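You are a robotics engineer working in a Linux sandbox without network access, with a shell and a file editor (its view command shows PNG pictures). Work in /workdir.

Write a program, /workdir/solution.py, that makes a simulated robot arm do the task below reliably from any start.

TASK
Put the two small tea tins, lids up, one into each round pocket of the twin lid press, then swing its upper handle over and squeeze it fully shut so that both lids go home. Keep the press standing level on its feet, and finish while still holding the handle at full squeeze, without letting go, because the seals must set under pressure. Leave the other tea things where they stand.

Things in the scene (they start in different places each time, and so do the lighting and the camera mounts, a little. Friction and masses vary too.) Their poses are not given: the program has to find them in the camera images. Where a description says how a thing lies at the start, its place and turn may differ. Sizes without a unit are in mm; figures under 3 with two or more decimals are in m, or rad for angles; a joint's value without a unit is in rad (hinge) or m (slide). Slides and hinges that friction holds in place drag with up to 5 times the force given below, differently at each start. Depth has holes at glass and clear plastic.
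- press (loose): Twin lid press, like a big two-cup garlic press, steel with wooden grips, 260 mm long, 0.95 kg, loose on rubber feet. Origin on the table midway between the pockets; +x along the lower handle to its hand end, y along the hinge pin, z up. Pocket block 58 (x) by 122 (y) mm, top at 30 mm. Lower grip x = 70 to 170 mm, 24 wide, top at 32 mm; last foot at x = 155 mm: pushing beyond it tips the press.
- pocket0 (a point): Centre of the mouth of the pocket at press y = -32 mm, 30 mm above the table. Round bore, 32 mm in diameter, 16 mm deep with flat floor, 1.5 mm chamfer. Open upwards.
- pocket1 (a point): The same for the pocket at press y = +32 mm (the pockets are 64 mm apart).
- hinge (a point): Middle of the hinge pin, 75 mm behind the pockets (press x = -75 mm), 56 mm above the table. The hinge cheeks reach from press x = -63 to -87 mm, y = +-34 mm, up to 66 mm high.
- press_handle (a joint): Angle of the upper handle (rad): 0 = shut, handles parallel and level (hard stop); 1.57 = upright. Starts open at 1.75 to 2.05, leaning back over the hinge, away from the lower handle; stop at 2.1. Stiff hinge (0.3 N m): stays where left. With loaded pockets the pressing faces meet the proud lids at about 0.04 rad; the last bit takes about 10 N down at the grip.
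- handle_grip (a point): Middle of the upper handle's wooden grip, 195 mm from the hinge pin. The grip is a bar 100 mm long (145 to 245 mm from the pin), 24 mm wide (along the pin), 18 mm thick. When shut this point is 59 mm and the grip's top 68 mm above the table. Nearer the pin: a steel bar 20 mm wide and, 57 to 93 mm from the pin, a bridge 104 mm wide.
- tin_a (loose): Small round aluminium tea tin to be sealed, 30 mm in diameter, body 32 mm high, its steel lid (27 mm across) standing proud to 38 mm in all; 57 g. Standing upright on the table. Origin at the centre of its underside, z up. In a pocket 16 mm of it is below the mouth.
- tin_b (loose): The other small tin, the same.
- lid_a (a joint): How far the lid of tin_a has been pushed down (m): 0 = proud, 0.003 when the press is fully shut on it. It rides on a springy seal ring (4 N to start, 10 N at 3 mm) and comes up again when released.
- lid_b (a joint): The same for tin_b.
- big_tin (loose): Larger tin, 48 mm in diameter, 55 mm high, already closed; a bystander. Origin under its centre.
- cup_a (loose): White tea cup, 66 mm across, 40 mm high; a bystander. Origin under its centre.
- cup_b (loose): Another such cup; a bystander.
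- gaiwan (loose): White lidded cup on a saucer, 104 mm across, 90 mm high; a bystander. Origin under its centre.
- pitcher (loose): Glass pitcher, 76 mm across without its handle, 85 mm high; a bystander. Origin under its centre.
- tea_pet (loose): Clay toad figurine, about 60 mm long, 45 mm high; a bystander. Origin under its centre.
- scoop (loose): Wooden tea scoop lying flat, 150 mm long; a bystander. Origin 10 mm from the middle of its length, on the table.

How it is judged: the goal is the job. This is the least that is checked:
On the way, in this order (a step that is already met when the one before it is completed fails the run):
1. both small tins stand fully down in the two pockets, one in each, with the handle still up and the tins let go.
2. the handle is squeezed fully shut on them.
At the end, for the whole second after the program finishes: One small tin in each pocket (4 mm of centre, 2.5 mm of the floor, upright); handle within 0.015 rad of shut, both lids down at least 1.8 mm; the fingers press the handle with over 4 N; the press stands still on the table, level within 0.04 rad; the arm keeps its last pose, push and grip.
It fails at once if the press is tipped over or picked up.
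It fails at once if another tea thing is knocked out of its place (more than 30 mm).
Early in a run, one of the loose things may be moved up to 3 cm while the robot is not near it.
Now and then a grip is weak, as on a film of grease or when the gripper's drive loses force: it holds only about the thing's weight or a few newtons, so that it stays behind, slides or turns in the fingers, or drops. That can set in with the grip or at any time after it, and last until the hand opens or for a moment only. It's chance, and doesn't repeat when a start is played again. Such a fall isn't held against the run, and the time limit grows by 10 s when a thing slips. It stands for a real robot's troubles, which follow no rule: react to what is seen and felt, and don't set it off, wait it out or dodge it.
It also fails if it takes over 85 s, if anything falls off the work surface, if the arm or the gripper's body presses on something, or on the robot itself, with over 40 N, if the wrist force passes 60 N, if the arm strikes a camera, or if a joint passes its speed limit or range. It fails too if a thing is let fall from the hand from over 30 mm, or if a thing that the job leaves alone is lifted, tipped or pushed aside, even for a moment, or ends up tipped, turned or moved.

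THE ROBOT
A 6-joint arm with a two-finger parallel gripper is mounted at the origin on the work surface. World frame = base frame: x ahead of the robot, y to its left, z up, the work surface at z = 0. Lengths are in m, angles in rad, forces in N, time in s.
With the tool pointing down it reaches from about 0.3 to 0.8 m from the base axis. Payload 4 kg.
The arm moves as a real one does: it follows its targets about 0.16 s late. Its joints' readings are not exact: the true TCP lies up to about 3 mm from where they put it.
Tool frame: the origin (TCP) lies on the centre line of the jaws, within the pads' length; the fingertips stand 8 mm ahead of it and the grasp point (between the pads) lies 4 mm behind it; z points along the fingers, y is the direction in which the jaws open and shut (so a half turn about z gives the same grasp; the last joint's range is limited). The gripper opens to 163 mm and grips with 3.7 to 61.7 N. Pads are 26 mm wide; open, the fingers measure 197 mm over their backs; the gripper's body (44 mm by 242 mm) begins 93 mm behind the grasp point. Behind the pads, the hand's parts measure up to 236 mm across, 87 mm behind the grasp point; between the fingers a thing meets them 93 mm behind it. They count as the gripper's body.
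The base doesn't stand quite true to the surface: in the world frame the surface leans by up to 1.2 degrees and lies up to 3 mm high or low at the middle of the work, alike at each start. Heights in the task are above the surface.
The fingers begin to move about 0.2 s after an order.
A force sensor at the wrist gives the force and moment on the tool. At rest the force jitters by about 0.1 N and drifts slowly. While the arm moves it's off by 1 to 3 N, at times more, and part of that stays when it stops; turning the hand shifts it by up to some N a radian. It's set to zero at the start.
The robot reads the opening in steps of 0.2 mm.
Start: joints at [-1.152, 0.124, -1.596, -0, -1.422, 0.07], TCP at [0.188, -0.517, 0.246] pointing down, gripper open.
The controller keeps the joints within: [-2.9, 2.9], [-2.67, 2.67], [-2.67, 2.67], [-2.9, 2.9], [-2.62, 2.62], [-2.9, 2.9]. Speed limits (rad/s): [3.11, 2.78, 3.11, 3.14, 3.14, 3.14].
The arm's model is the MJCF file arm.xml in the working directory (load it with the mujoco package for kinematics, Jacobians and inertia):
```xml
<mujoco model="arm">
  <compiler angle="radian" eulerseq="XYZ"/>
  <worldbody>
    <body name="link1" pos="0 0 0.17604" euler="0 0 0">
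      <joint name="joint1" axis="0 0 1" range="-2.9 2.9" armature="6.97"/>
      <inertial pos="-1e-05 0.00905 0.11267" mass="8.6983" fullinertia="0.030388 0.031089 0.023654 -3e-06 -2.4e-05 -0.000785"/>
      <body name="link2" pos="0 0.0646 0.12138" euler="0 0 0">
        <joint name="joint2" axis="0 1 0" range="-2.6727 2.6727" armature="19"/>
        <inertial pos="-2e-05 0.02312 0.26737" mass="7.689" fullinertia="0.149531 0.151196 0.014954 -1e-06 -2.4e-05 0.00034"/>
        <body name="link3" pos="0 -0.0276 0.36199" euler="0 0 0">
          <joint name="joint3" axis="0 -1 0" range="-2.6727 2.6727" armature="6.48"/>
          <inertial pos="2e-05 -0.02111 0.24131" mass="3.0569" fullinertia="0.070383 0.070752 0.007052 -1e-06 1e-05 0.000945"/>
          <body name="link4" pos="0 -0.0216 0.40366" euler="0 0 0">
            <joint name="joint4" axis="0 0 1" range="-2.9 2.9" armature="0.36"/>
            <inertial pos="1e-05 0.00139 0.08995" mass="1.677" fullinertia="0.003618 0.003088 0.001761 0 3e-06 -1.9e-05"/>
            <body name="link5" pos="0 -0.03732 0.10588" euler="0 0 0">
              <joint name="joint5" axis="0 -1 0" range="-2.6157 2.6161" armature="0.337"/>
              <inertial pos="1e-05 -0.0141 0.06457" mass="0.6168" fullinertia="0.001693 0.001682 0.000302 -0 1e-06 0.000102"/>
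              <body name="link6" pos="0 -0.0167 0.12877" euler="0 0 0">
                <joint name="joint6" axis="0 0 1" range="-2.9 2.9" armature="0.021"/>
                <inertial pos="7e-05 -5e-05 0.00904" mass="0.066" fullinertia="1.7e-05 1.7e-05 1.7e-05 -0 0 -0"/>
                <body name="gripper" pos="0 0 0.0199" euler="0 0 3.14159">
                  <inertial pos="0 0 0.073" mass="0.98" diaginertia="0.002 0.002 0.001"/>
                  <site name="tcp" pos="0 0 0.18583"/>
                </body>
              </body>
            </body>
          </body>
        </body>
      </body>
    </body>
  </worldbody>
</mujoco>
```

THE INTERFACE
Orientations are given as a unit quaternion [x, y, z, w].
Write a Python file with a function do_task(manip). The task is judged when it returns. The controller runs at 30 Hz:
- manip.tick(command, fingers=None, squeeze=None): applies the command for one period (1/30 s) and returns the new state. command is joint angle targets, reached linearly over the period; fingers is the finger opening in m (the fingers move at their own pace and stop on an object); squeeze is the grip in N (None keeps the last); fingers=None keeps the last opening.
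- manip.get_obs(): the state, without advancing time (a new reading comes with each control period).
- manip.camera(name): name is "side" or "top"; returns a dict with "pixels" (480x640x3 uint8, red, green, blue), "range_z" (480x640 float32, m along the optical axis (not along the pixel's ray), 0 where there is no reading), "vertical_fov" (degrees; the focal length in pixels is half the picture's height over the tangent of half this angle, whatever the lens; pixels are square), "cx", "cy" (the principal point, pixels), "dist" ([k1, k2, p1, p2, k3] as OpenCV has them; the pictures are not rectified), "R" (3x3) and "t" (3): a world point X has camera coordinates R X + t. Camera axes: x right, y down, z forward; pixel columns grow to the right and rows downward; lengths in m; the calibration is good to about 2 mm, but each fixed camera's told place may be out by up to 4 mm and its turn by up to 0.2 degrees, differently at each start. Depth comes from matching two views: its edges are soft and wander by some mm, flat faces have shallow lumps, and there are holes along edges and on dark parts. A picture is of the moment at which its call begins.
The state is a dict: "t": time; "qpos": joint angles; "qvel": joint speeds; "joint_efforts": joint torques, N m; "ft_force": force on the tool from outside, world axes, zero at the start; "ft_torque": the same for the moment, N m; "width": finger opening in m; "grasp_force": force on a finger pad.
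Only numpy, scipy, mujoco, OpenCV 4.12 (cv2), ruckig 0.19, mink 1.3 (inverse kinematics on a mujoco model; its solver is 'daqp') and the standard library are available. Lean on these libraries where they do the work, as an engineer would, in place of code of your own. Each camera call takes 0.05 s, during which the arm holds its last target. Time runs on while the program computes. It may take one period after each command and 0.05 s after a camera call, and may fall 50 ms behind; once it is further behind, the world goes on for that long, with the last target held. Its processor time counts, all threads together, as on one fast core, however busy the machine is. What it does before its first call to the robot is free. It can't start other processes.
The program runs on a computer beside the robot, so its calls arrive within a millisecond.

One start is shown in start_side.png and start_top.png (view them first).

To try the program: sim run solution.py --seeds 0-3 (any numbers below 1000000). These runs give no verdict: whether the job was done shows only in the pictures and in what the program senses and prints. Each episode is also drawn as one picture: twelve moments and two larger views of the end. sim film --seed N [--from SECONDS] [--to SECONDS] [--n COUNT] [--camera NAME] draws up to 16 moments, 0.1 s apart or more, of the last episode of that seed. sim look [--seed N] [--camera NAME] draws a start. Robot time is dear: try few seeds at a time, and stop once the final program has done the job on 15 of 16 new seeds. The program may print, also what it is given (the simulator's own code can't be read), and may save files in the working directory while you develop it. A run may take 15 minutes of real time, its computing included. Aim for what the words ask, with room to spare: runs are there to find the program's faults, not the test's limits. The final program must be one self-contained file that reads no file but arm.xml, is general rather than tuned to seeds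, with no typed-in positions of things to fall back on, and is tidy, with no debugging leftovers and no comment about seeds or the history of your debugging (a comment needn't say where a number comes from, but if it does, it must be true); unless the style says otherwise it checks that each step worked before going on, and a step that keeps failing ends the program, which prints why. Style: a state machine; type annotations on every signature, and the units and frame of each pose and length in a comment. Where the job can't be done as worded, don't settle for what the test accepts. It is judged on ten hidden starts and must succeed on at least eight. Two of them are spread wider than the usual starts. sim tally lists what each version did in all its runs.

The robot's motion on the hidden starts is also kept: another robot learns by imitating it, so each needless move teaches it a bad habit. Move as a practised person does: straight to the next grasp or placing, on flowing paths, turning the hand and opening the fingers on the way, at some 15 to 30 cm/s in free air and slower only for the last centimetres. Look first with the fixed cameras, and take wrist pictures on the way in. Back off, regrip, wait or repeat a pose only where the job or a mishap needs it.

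View /workdir/start_side.png

View /workdir/start_top.png

```bash
cd /workdir; ls -la; cat arm.xml | head -5; sim --help; sim run --help; sim look --help; sim film --help; nproc; python -V
```

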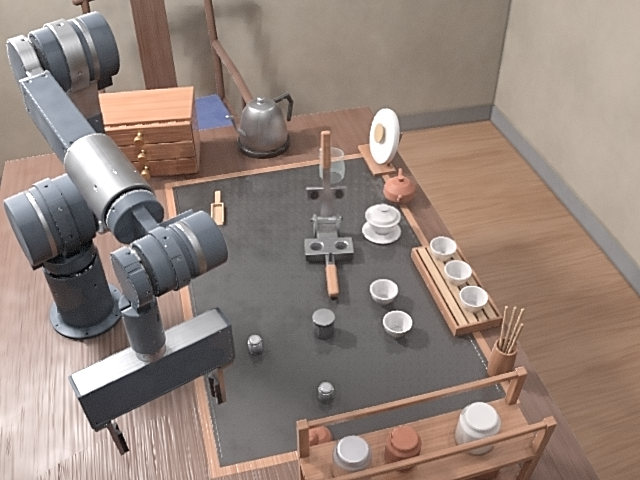

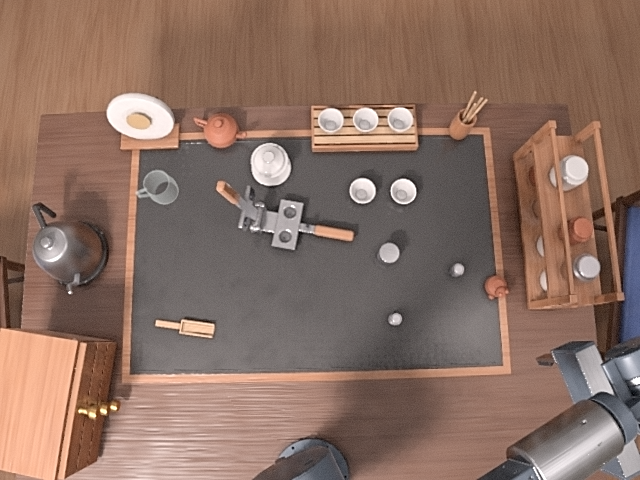

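```text
total 920
drwxr-xr-x  3 agent agent   4096 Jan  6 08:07 .
drwxr-xr-x 23 root  root    4096 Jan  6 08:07 ..
-rw-r--r--  1 agent agent   2092 Jan  1  1970 arm.xml
drwxr-xr-x  2 agent agent   4096 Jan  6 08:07 pics
-rw-r--r--  1 agent agent 457241 Jan  1  1970 start_side.png
-rw-r--r--  1 agent agent 464195 Jan  1  1970 start_top.png
<mujoco model="arm">
  <compiler angle="radian" eulerseq="XYZ"/>
  <worldbody>
    <body name="link1" pos="0 0 0.17604" euler="0 0 0">
      <joint name="joint1" axis="0 0 1" range="-2.9 2.9" armature="6.97"/>
usage: sim [-h] {run,look,film,tally} ...

positional arguments:
  {run,look,film,tally}

options:
  -h, --help            show this help message and exit
usage: sim run [-h] [--seeds SEEDS] [--film] program

positional arguments:
  program

options:
  -h, --help     show this help message and exit
  --seeds SEEDS
  --film
usage: sim look [-h] [--seed SEED] [--camera CAMERA]

options:
  -h, --help       show this help message and exit
  --seed SEED
  --camera CAMERA
usage: sim film [-h] [--seed SEED] [--from START] [--to STOP] [--n N]
                [--camera CAMERA]

options:
  -h, --help       show this help message and exit
  --seed SEED
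  --from START
  --to STOP
  --n N
  --camera CAMERA
4
Python 3.13.15
```

```bash
cd /workdir; mkdir -p data; cat > grab.py <<'E'
import numpy as np, pickle, os, glob
def do_task(manip):
    o=manip.get_obs()
    d={'obs':o}
    for k in range(2):
        for c in ('top','side'):
            d[c+str(k)]=manip.camera(c)
    n=len(glob.glob('data/g*.pkl'))
    import time
    name='data/g%d.pkl'%(int(d['top0']['t'][0]*1e7)%100000)
    pickle.dump(d,open(name,'wb'))
    print(name,o)
    for c in ('top0','side0'): print({k:v for k,v in d[c].items() if k not in('pixels','range_z')})
E
sim run grab.py --seeds 0-7; ls data pics; sim tally
```

```text
seed 0: ran (1.5 s)
  peaks (forces smoothed over 0.04 s; joint_speed as a share of its limit): {'wrist_N': 0.03, 'joint_speed': 0.0}
  printed:
    data/g91471.pkl {'t': 0.0, 'qpos': array([-1.15171080e+00,  1.24346318e-01, -1.59704161e+00,  4.62066472e-05,
           -1.42180108e+00,  7.02928663e-02]), 'qvel': array([ 0.00108445, -0.00060709, -0.00236469, -0.00056633, -0.00147795,
           -0.00067601]), 'joint_efforts': array([ 4.86983878e-01, -2.87165997e+01,  2.35100556e+01, -7.93690662e-01,
            1.09307453e-02,  2.46210643e-03]), 'ft_force': array([0., 0., 0.]), 'ft_torque': array([-2.87080981e-05, -4.03932112e-04,  2.44342735e-04]), 'grasp_force': 0.0, 'width': 0.16335}
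    {'vertical_fov': 50.89003196009436, 'cx': 322.86116034348004, 'cy': 240.14120685161345, 'dist': array([-0.10800707,  0.        ,  0.        ,  0.        ,  0.        ]), 'R': array([[-0.00580402, -0.99996971,  0.0051864 ],
           [-0.98477487,  0.00481457, -0.17376786],
           [ 0.17373763, -0.00611599, -0.98477298]]), 't': array([-0.050853  ,  0.58629003,  1.20019749])}
    {'vertical_fov': 40.61098797977245, 'cx': 316.1133370946774, 'cy': 236.19910854201913, 'dist': array([-0.18734429,  0.        ,  0.        ,  0.        ,  0.        ]), 'R': array([[ 0.96787166, -0.25128164, -0.00905412],
           [-0.17347663, -0.64125462, -0.74746129],
           [ 0.18201731,  0.72501728, -0.66424367]]), 't': array([-0.56276255,  0.18523481,  1.53489178])}
seed 1: ran (1.5 s)
  peaks (forces smoothed over 0.04 s; joint_speed as a share of its limit): {'wrist_N': 0.03, 'joint_speed': 0.0}
  printed:
    data/g36572.pkl {'t': 0.0, 'qpos': array([-1.15170739e+00,  1.24349437e-01, -1.59704636e+00,  4.28192872e-05,
           -1.42180012e+00,  7.03018676e-02]), 'qvel': array([-0.00045546,  0.00047844, -0.00203625,  0.00026778,  0.00280714,
            0.001267  ]), 'joint_efforts': array([ 4.88321817e-01, -2.87246902e+01,  2.35131093e+01, -7.92774402e-01,
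            1.77485878e-02,  5.73969255e-03]), 'ft_force': array([0., 0., 0.]), 'ft_torque': array([0.0046818 , 0.00312102, 0.00176415]), 'grasp_force': 0.0, 'width': 0.16335}
    {'vertical_fov': 50.89003196009436, 'cx': 322.86116034348004, 'cy': 240.14120685161345, 'dist': array([-0.10800707,  0.        ,  0.        ,  0.        ,  0.        ]), 'R': array([[-0.04204102, -0.999108  , -0.00396943],
           [-0.98246403,  0.04206234, -0.18164577],
           [ 0.18165071, -0.00373675, -0.98335602]]), 't': array([-0.01634284,  0.58665779,  1.2207682 ])}
    {'vertical_fov': 40.61098797977245, 'cx': 316.1133370946774, 'cy': 236.19910854201913, 'dist': array([-0.18734429,  0.        ,  0.        ,  0.        ,  0.        ]), 'R': array([[ 0.96099673, -0.27408034, -0.03694937],
           [-0.21050454, -0.63825735, -0.74048322],
           [ 0.17936868,  0.71937996, -0.67105838]]), 't': array([-0.54970171,  0.2113337 ,  1.53617381])}
seed 2: ran (1.5 s)
  peaks (forces smoothed over 0.04 s; joint_speed as a share of its limit): {'wrist_N': 0.03, 'joint_speed': 0.0}
  printed:
    data/g48483.pkl {'t': 0.0, 'qpos': array([-1.15170281e+00,  1.24349553e-01, -1.59704417e+00,  4.58893038e-05,
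           -1.42180382e+00,  7.03045977e-02]), 'qvel': array([-0.00073315, -0.00091189,  0.00128141,  0.00116391,  0.00172813,
           -0.00231341]), 'joint_efforts': array([ 4.87006042e-01, -2.87301287e+01,  2.35098145e+01, -7.93813659e-01,
            1.14905817e-02, -4.45011423e-03]), 'ft_force': array([0., 0., 0.]), 'ft_torque': array([-7.18709858e-05,  6.80163670e-04,  5.12906970e-04]), 'grasp_force': 0.0, 'width': 0.16335}
    {'vertical_fov': 50.89003196009436, 'cx': 322.86116034348004, 'cy': 240.14120685161345, 'dist': array([-0.10800707,  0.        ,  0.        ,  0.        ,  0.        ]), 'R': array([[ 0.01521627, -0.99939153,  0.03138519],
           [-0.98421304, -0.02050592, -0.17579588],
           [ 0.1763325 , -0.02821475, -0.98392621]]), 't': array([-0.06515171,  0.58779426,  1.22408896])}
    {'vertical_fov': 40.61098797977245, 'cx': 316.1133370946774, 'cy': 236.19910854201913, 'dist': array([-0.18734429,  0.        ,  0.        ,  0.        ,  0.        ]), 'R': array([[ 0.96389887, -0.26618731, -0.0065787 ],
           [-0.1866153 , -0.65772212, -0.72977828],
           [ 0.18993076,  0.70466015, -0.68365224]]), 't': array([-0.57253243,  0.18668481,  1.54469831])}
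seed 3: ran (1.5 s)
  peaks (forces smoothed over 0.04 s; joint_speed as a share of its limit): {'wrist_N': 0.03, 'joint_speed': 0.0}
  printed:
    data/g21364.pkl {'t': 0.0, 'qpos': array([-1.15170611e+00,  1.24348941e-01, -1.59704757e+00,  4.55025716e-05,
           -1.42179554e+00,  7.03000745e-02]), 'qvel': array([-1.09987913e-03,  1.19850688e-03,  1.09024567e-04,  1.60718430e-03,
           -6.10861023e-05, -1.79047361e-03]), 'joint_efforts': array([ 4.81842140e-01, -2.87392660e+01,  2.35084245e+01, -7.86891770e-01,
            1.44020358e-02, -8.90593059e-04]), 'ft_force': array([0., 0., 0.]), 'ft_torque': array([-0.00368572,  0.00057729,  0.00280972]), 'grasp_force': 0.0, 'width': 0.16335}
    {'vertical_fov': 50.89003196009436, 'cx': 322.86116034348004, 'cy': 240.14120685161345, 'dist': array([-0.10800707,  0.        ,  0.        ,  0.        ,  0.        ]), 'R': array([[ 0.02293093, -0.99972583, -0.00473746],
           [-0.98884249, -0.02198312, -0.14733389],
           [ 0.14718935,  0.0080631 , -0.98907547]]), 't': array([-0.03786367,  0.56510483,  1.241418  ])}
    {'vertical_fov': 40.61098797977245, 'cx': 316.1133370946774, 'cy': 236.19910854201913, 'dist': array([-0.18734429,  0.        ,  0.        ,  0.        ,  0.        ]), 'R': array([[ 0.96490889, -0.2624576 , -0.00817606],
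           [-0.18147715, -0.64403862, -0.74315563],
           [ 0.18978114,  0.71856124, -0.66906865]]), 't': array([-0.55013104,  0.18995189,  1.51895998])}
seed 4: ran (1.5 s)
  peaks (forces smoothed over 0.04 s; joint_speed as a share of its limit): {'wrist_N': 0.03, 'joint_speed': 0.0}
  printed:
    data/g3116.pkl {'t': 0.0, 'qpos': array([-1.15170659e+00,  1.24349580e-01, -1.59704513e+00,  4.82312595e-05,
           -1.42179941e+00,  7.02998425e-02]), 'qvel': array([-0.00027247,  0.0006132 , -0.00076807, -0.00063353, -0.00064897,
           -0.00014631]), 'joint_efforts': array([ 4.85930054e-01, -2.87349158e+01,  2.35083969e+01, -7.91366957e-01,
            5.97286790e-03, -3.38205446e-03]), 'ft_force': array([0., 0., 0.]), 'ft_torque': array([ 0.00065382, -0.00122286,  0.00572238]), 'grasp_force': 0.0, 'width': 0.16335}
    {'vertical_fov': 50.89003196009436, 'cx': 322.86116034348004, 'cy': 240.14120685161345, 'dist': array([-0.10800707,  0.        ,  0.        ,  0.        ,  0.        ]), 'R': array([[ 0.09495091, -0.99546766,  0.00533501],
           [-0.97854852, -0.09431871, -0.18315781],
           [ 0.18283087,  0.01217044, -0.98306905]]), 't': array([-0.08968843,  0.58256499,  1.22479785])}
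    {'vertical_fov': 40.61098797977245, 'cx': 316.1133370946774, 'cy': 236.19910854201913, 'dist': array([-0.18734429,  0.        ,  0.        ,  0.        ,  0.        ]), 'R': array([[ 0.97559058, -0.21903538, -0.01570109],
           [-0.15857108, -0.65320746, -0.74038856],
           [ 0.15191522,  0.72480585, -0.67199572]]), 't': array([-0.53829492,  0.17489231,  1.57782008])}
seed 5: ran (1.5 s)
  peaks (forces smoothed over 0.04 s; joint_speed as a share of its limit): {'wrist_N': 0.03, 'joint_speed': 0.0}
  printed:
    data/g53837.pkl {'t': 0.0, 'qpos': array([-1.15170586e+00,  1.24345971e-01, -1.59704602e+00,  4.03129872e-05,
           -1.42179876e+00,  7.02955665e-02]), 'qvel': array([ 0.000576  ,  0.00243604, -0.00122032, -0.00162707,  0.00106514,
           -0.00071102]), 'joint_efforts': array([ 4.86540335e-01, -2.87462237e+01,  2.35022172e+01, -7.88523251e-01,
            4.31692999e-03,  2.86660744e-03]), 'ft_force': array([0., 0., 0.]), 'ft_torque': array([-0.00550716, -0.00193693, -0.00046984]), 'grasp_force': 0.0, 'width': 0.16335}
    {'vertical_fov': 50.89003196009436, 'cx': 322.86116034348004, 'cy': 240.14120685161345, 'dist': array([-0.10800707,  0.        ,  0.        ,  0.        ,  0.        ]), 'R': array([[-0.0143467 , -0.99969873,  0.01991513],
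           [-0.98546502,  0.01076506, -0.16953706],
           [ 0.1692716 , -0.02205796, -0.98532257]]), 't': array([-0.04461635,  0.57774762,  1.21712246])}
    {'vertical_fov': 40.61098797977245, 'cx': 316.1133370946774, 'cy': 236.19910854201913, 'dist': array([-0.18734429,  0.        ,  0.        ,  0.        ,  0.        ]), 'R': array([[ 0.95920354, -0.28042241, -0.03594208],
           [-0.21211866, -0.62979128, -0.74724066],
           [ 0.18690702,  0.72437988, -0.66358086]]), 't': array([-0.54300699,  0.22734802,  1.53908297])}
seed 6: ran (1.5 s)
  peaks (forces smoothed over 0.04 s; joint_speed as a share of its limit): {'wrist_N': 0.03, 'joint_speed': 0.0}
  printed:
    data/g77305.pkl {'t': 0.0, 'qpos': array([-1.15171110e+00,  1.24345412e-01, -1.59704614e+00,  4.40426349e-05,
           -1.42180495e+00,  7.03040103e-02]), 'qvel': array([-1.23291678e-03,  2.00580012e-03,  2.93775632e-05, -8.09353109e-04,
           -3.34578912e-04,  1.98249667e-05]), 'joint_efforts': array([ 4.84011520e-01, -2.87355670e+01,  2.35094063e+01, -7.85585094e-01,
            1.73952909e-02,  2.75306915e-03]), 'ft_force': array([0., 0., 0.]), 'ft_torque': array([ 0.00068116, -0.00368548,  0.00254127]), 'grasp_force': 0.0, 'width': 0.16335}
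    {'vertical_fov': 50.89003196009436, 'cx': 322.86116034348004, 'cy': 240.14120685161345, 'dist': array([-0.10800707,  0.        ,  0.        ,  0.        ,  0.        ]), 'R': array([[ 0.01189136, -0.99991411,  0.00551158],
           [-0.98752338, -0.01260921, -0.15696681],
           [ 0.15702282, -0.00357626, -0.9875885 ]]), 't': array([-0.06226957,  0.58908409,  1.22099558])}
    {'vertical_fov': 40.61098797977245, 'cx': 316.1133370946774, 'cy': 236.19910854201913, 'dist': array([-0.18734429,  0.        ,  0.        ,  0.        ,  0.        ]), 'R': array([[ 0.97420059, -0.22559051,  0.0064914 ],
           [-0.14473575, -0.64658576, -0.74898492],
           [ 0.17316113,  0.72872201, -0.66255524]]), 't': array([-0.55491436,  0.18047652,  1.5482441 ])}
seed 7: ran (1.5 s)
  peaks (forces smoothed over 0.04 s; joint_speed as a share of its limit): {'wrist_N': 0.03, 'joint_speed': 0.0}
  printed:
    data/g54414.pkl {'t': 0.0, 'qpos': array([-1.15170985e+00,  1.24349696e-01, -1.59704687e+00,  3.90061340e-05,
           -1.42179938e+00,  7.02966685e-02]), 'qvel': array([-9.17082617e-04,  1.70006911e-04, -1.70151961e-05,  5.61006907e-04,
            2.22529667e-03, -1.96320627e-03]), 'joint_efforts': array([ 4.85769849e-01, -2.87286108e+01,  2.35044055e+01, -7.79701123e-01,
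            6.76304861e-03, -8.58605741e-03]), 'ft_force': array([0., 0., 0.]), 'ft_torque': array([ 0.00434306, -0.00151381, -0.00400997]), 'grasp_force': 0.0, 'width': 0.16335}
    {'vertical_fov': 50.89003196009436, 'cx': 322.86116034348004, 'cy': 240.14120685161345, 'dist': array([-0.10800707,  0.        ,  0.        ,  0.        ,  0.        ]), 'R': array([[ 0.11438797, -0.99340686,  0.00762966],
           [-0.97618341, -0.11382321, -0.18468957],
           [ 0.18434031,  0.01367831, -0.98276729]]), 't': array([-0.09455861,  0.57581203,  1.20420989])}
    {'vertical_fov': 40.61098797977245, 'cx': 316.1133370946774, 'cy': 236.19910854201913, 'dist': array([-0.18734429,  0.        ,  0.        ,  0.        ,  0.        ]), 'R': array([[ 0.96246882, -0.26865079, -0.03847761],
           [-0.20767109, -0.63777257, -0.74169998],
           [ 0.17471833,  0.72185379, -0.66962722]]), 't': array([-0.53069029,  0.20017905,  1.55968087])}
8 run
data:
g21364.pkl
g3116.pkl
g36572.pkl
g48483.pkl
g53837.pkl
g54414.pkl
g77305.pkl
g91471.pkl

pics:
version 1, grab.py: 8 runs, on seeds 0-7; peak wrist force 0 N, highest fall 0 mm, largest shift of a thing to be left alone 0 mm
The program as it stands hasn't run.
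```

```bash
cd /workdir; cd data; i=0; for n in 91471 36572 48483 21364 3116 53837 77305 54414; do mv g$n.pkl s$i.pkl; i=$((i+1)); done; cd ..
cat > v.py <<'E'
import pickle,cv2,numpy as np
D=[pickle.load(open(f'data/s{i}.pkl','rb')) for i in range(8)]
for c in('top','side'):
    ims=[d[c+'0']['pixels'][:,:,::-1] for d in D]
    cv2.imwrite(f'pics/all_{c}.png',np.vstack([np.hstack(ims[i:i+3]+[ims[0]*0]*(3-len(ims[i:i+3]))) for i in (0,3,6)]))
E
python v.py
```

View /workdir/pics/all_top.png

View /workdir/pics/all_side.png

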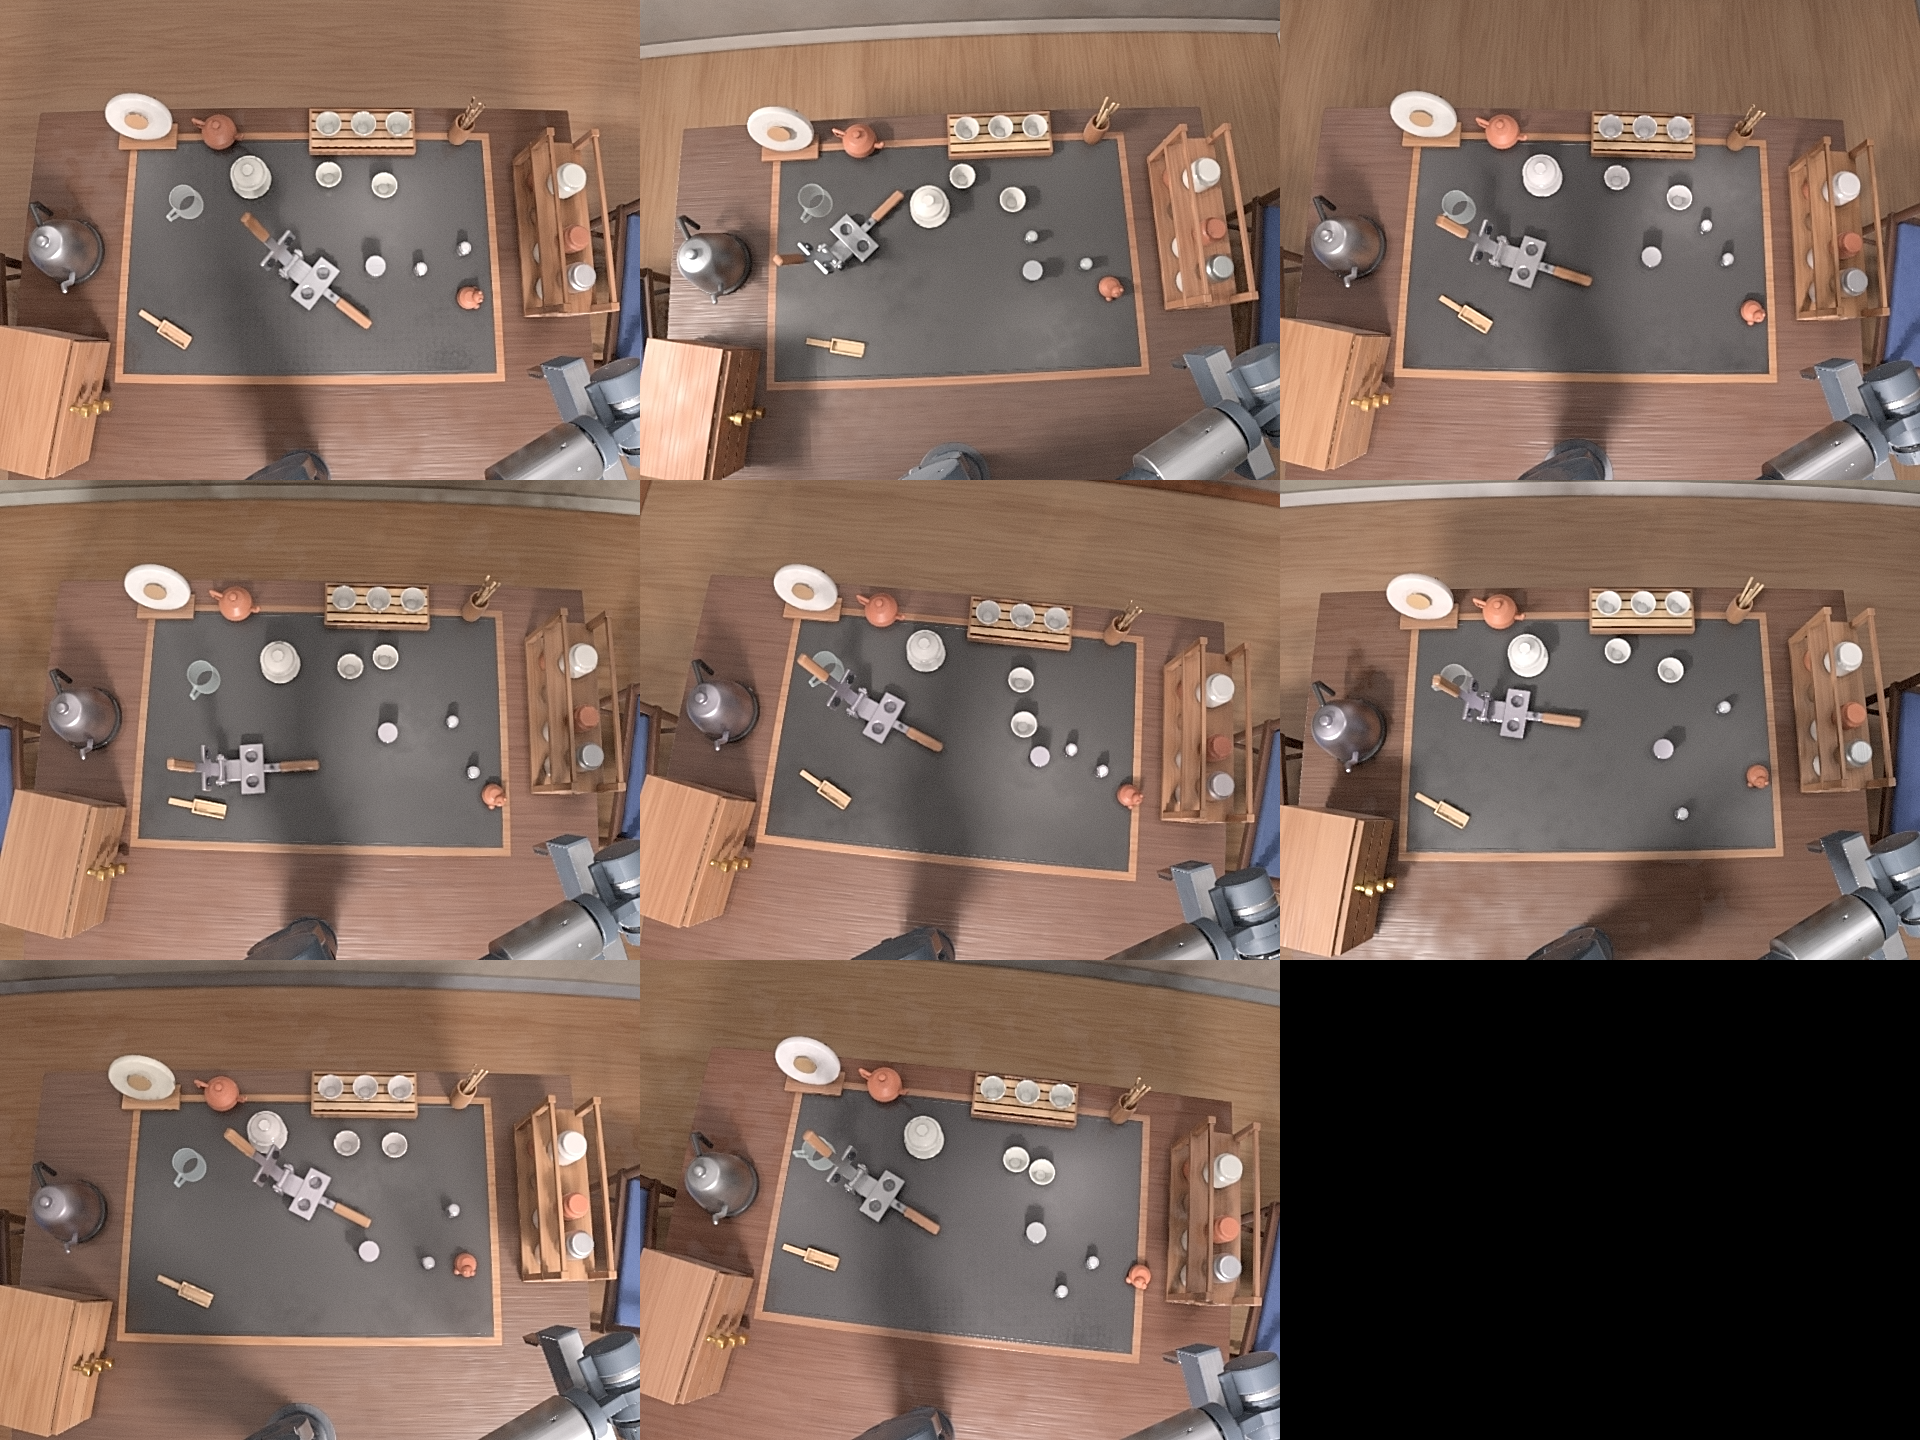

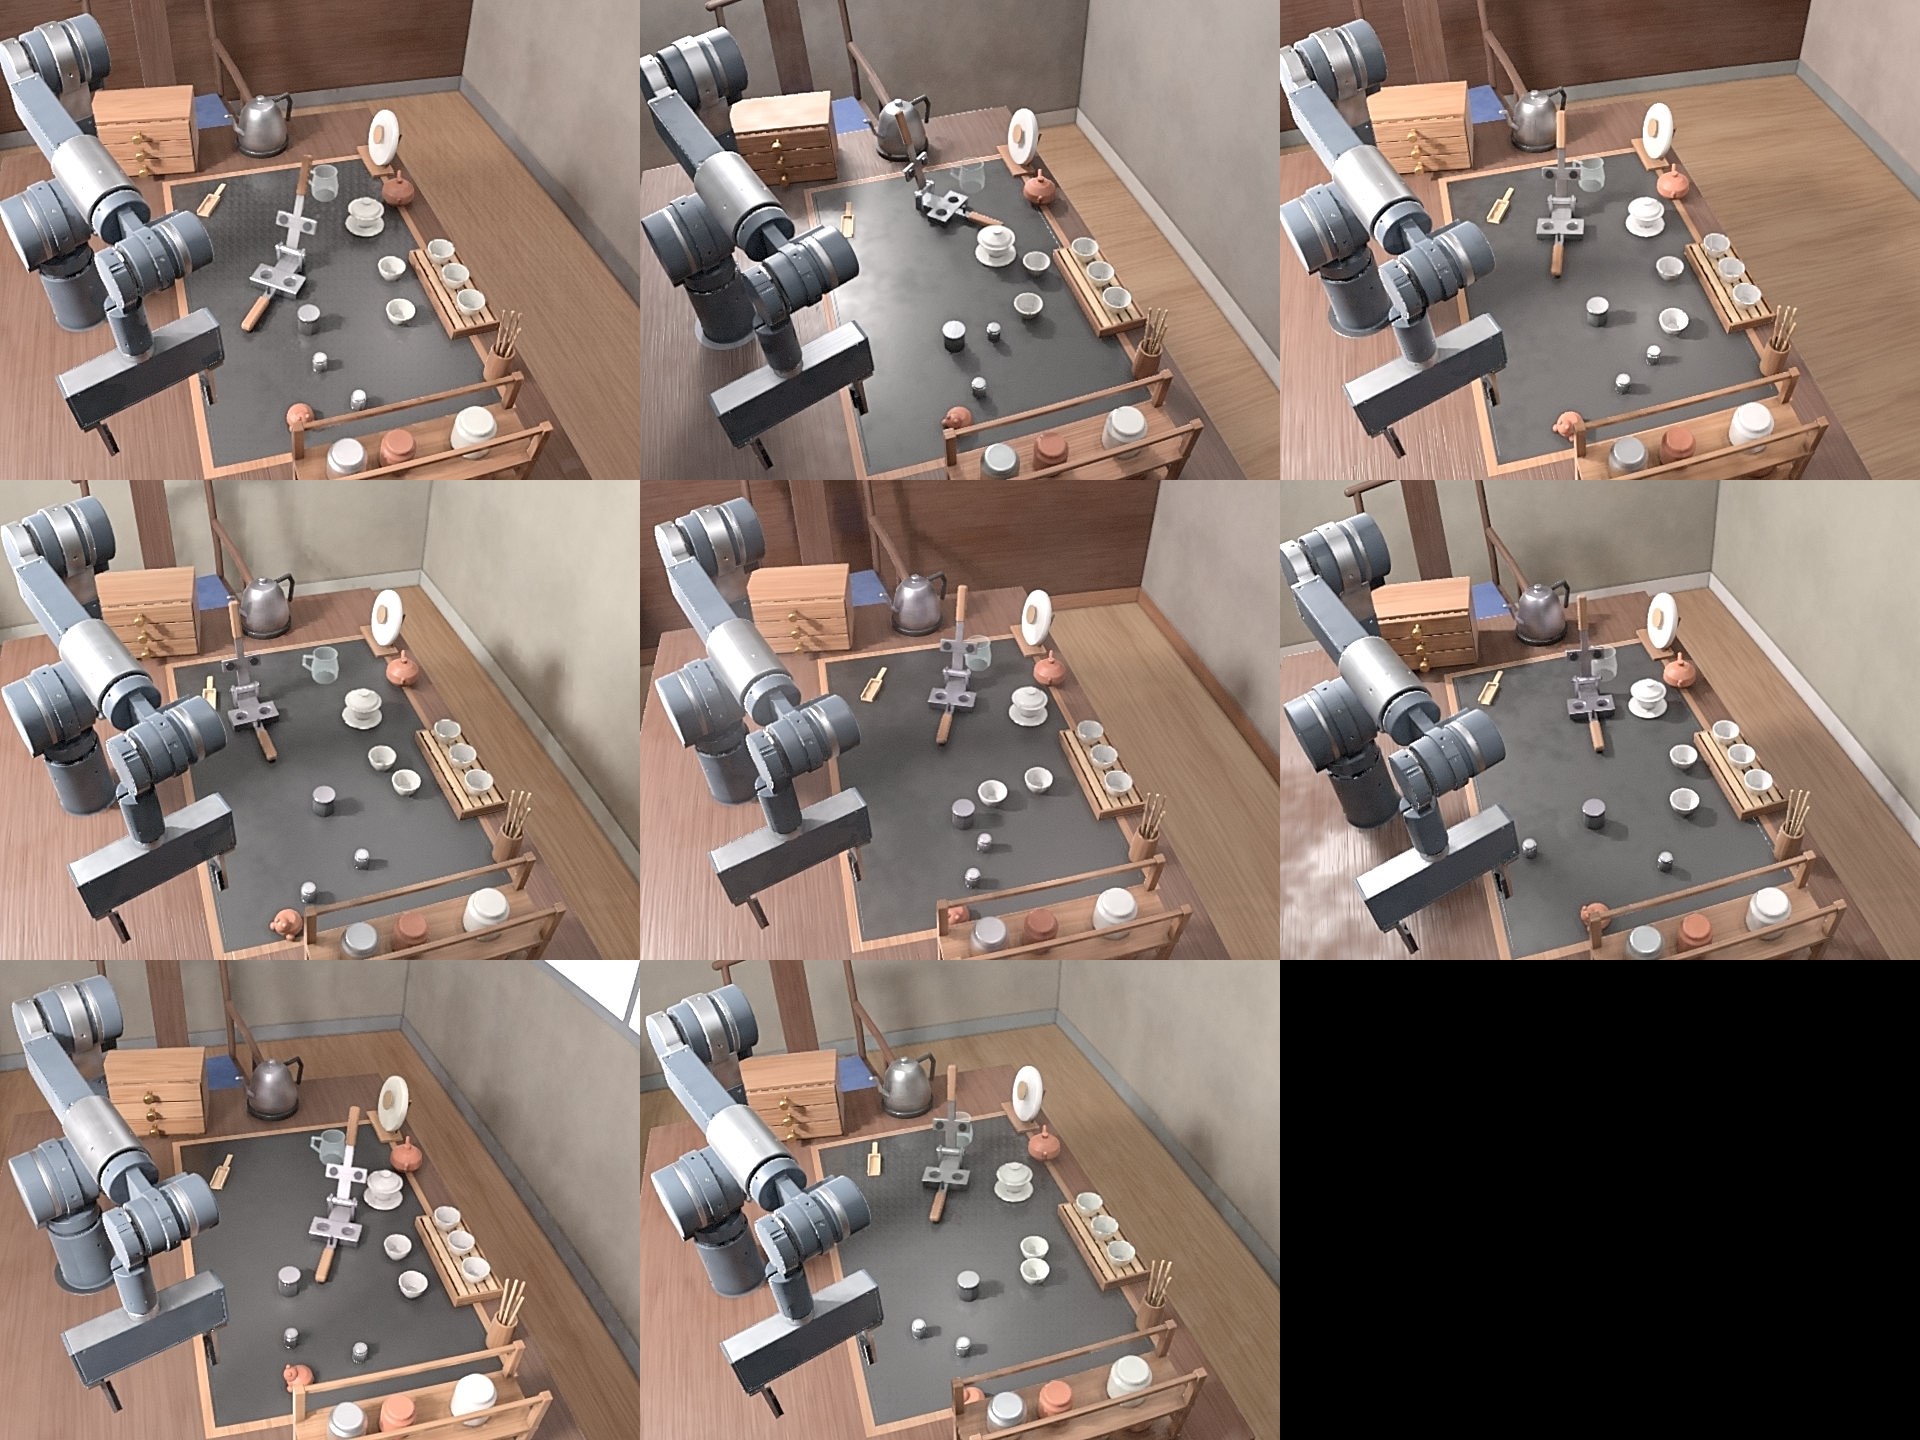

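```bash
cd /workdir; cat > u.py <<'E'
import pickle,cv2,numpy as np
def load(i): return pickle.load(open(f'data/s{i}.pkl','rb'))
def K(c):
    f=240/np.tan(np.radians(c['vertical_fov'])/2); return np.array([[f,0,c['cx']],[0,f,c['cy']],[0,0,1]])
def cloud(c):
    u,v=np.meshgrid(np.arange(640.),np.arange(480.))
    n=cv2.undistortPointsIter(np.stack([u,v],-1).reshape(-1,1,2),K(c),c['dist'],None,None,(3,20,1e-9)).reshape(480,640,2)
    z=c['range_z']; P=np.dstack([n*z[...,None],z])
    return (P-c['t'])@c['R'], z>0
def plane(X,ok):
    m=ok&(X[...,0]>.3)&(X[...,0]<.75)&(abs(X[...,1])<.38)&(abs(X[...,2])<.025)
    p=X[m];A=np.c_[p[:,0]-.5,p[:,1],np.ones(len(p))];w=np.ones(len(p),bool)
    for t in(.01,.005,.003,.003):
        a=np.linalg.lstsq(A[w],p[w,2],rcond=None)[0];r=p[:,2]-A@a;w=abs(r)<t
    return a,r[w].std()
E
cat > v.py <<'E'
from u import *
for i in range(8):
    d=load(i)
    for c in('top0','top1','side0'):
        X,ok=cloud(d[c]);print(i,c,*plane(X,ok),-d[c]['R'].T@d[c]['t'])
rows=[]
for i,c,box in((0,'top0',(220,190,500,350)),(1,'top0',(120,170,400,330)),(0,'side0',(200,150,480,410))):
    d=load(i);X,ok=cloud(d[c]);a,_=plane(X,ok)
    h=X[...,2]-(a[0]*(X[...,0]-.5)+a[1]*X[...,1]+a[2])
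    im=cv2.applyColorMap(np.clip((h+.01)/.08*255,0,255).astype('u1'),cv2.COLORMAP_TURBO);im[~ok]=0
    x0,y0,x1,y1=box
    r=np.hstack([cv2.resize(k[y0:y1,x0:x1],None,fx=3.4,fy=3.4,interpolation=cv2.INTER_NEAREST) for k in(d[c]['pixels'][:,:,::-1],im)])
    rows.append(r)
cv2.imwrite('pics/z.png',np.vstack(rows))
E
python v.py
```

View /workdir/pics/z.png

```text
0 top0 [-0.01795792 -0.00137764 -0.0055809 ] 0.0016607833269876911 [ 0.36854907 -0.04633379  1.28406418]
0 top1 [-0.01667973 -0.001829   -0.00544687] 0.0016398673463327964 [ 0.36854907 -0.04633379  1.28406418]
0 side0 [-0.01361753 -0.00396996 -0.00276551] 0.0016750236234793032 [ 0.29743898 -1.13545228  1.15290268]
1 top0 [-0.01856806  0.00057519  0.00109674] 0.0016562488440242718 [ 0.3539297  -0.03644275  1.30694879]
1 top1 [-0.01848671  0.00178742  0.0013179 ] 0.001653855850664518 [ 0.3539297  -0.03644275  1.30694879]
1 side0 [-0.01379763 -0.00107169  0.00308837] 0.0016869622510466184 [ 0.29720677 -1.12086979  1.16704024]
2 top0 [-0.01507066 -0.00265871  0.00657004] 0.0016662298822906264 [ 0.36365949 -0.01852144  1.30978981]
2 top1 [-0.0180154  -0.00240618  0.00678244] 0.0016547372406398046 [ 0.36365949 -0.01852144  1.30978981]
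2 side0 [-0.01480091 -0.00255652  0.00350576] 0.0016846621620073684 [ 0.29331587 -1.11810148  1.18850846]
3 top0 [-0.01876282 -0.00675103  0.00849795] 0.0016542434151388533 [ 0.37694441 -0.0354402   1.31093581]
3 top1 [-0.01824099 -0.00619247  0.00844878] 0.001639233015010326 [ 0.37694441 -0.0354402   1.31093581]
3 side0 [-0.01333572 -0.00642212 -0.00197945] 0.001691305471756605 [ 0.27702829 -1.11351549  1.15295441]
4 top0 [-0.02039984 -0.00132862  0.00771316] 0.0016537990667240064 [ 0.35465325 -0.04924148  1.31124068]
4 top1 [-0.01970977 -0.00215108  0.00749999] 0.0016564578110719321 [ 0.35465325 -0.04924148  1.31124068]
4 side0 [-0.02181052 -0.00260468  0.00868585] 0.001678462851038103 [ 0.31319342 -1.14727789  1.18132479]
5 top0 [-0.01576228 -0.00037029  0.00170247] 0.0016464664369111829 [ 0.36268571 -0.02397515  1.29809641]
5 top1 [-0.01486403 -0.00130648  0.00171611] 0.0016556335597293762 [ 0.36268571 -0.02397515  1.29809641]
5 side0 [-0.01918322 -0.00307275  0.00818555] 0.0016807086873834385 [ 0.28141358 -1.12397027  1.17167289]
6 top0 [-0.02004184 -0.00602413  0.00966266] 0.0016456824032878095 [ 0.39075061 -0.05046973  1.29865104]
6 top1 [-0.01832385 -0.00545555  0.00984151] 0.001656025567241731 [ 0.39075061 -0.05046973  1.29865104]
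6 side0 [-0.01640756 -0.00428352  0.00837495] 0.0016872313207108094 [ 0.2986236  -1.13672942  1.1645736 ]
7 top0 [-0.01563874 -0.00354993 -0.00540499] 0.0016525490334129956 [ 0.35093009 -0.04486596  1.29052602]
7 top1 [-0.01567429 -0.00242882 -0.00534158] 0.001651817811315944 [ 0.35093009 -0.04486596  1.29052602]
7 side0 [-0.01509517 -0.0028531   0.00432047] 0.0016819614372813425 [ 0.27983942 -1.14076321  1.17245787]
```

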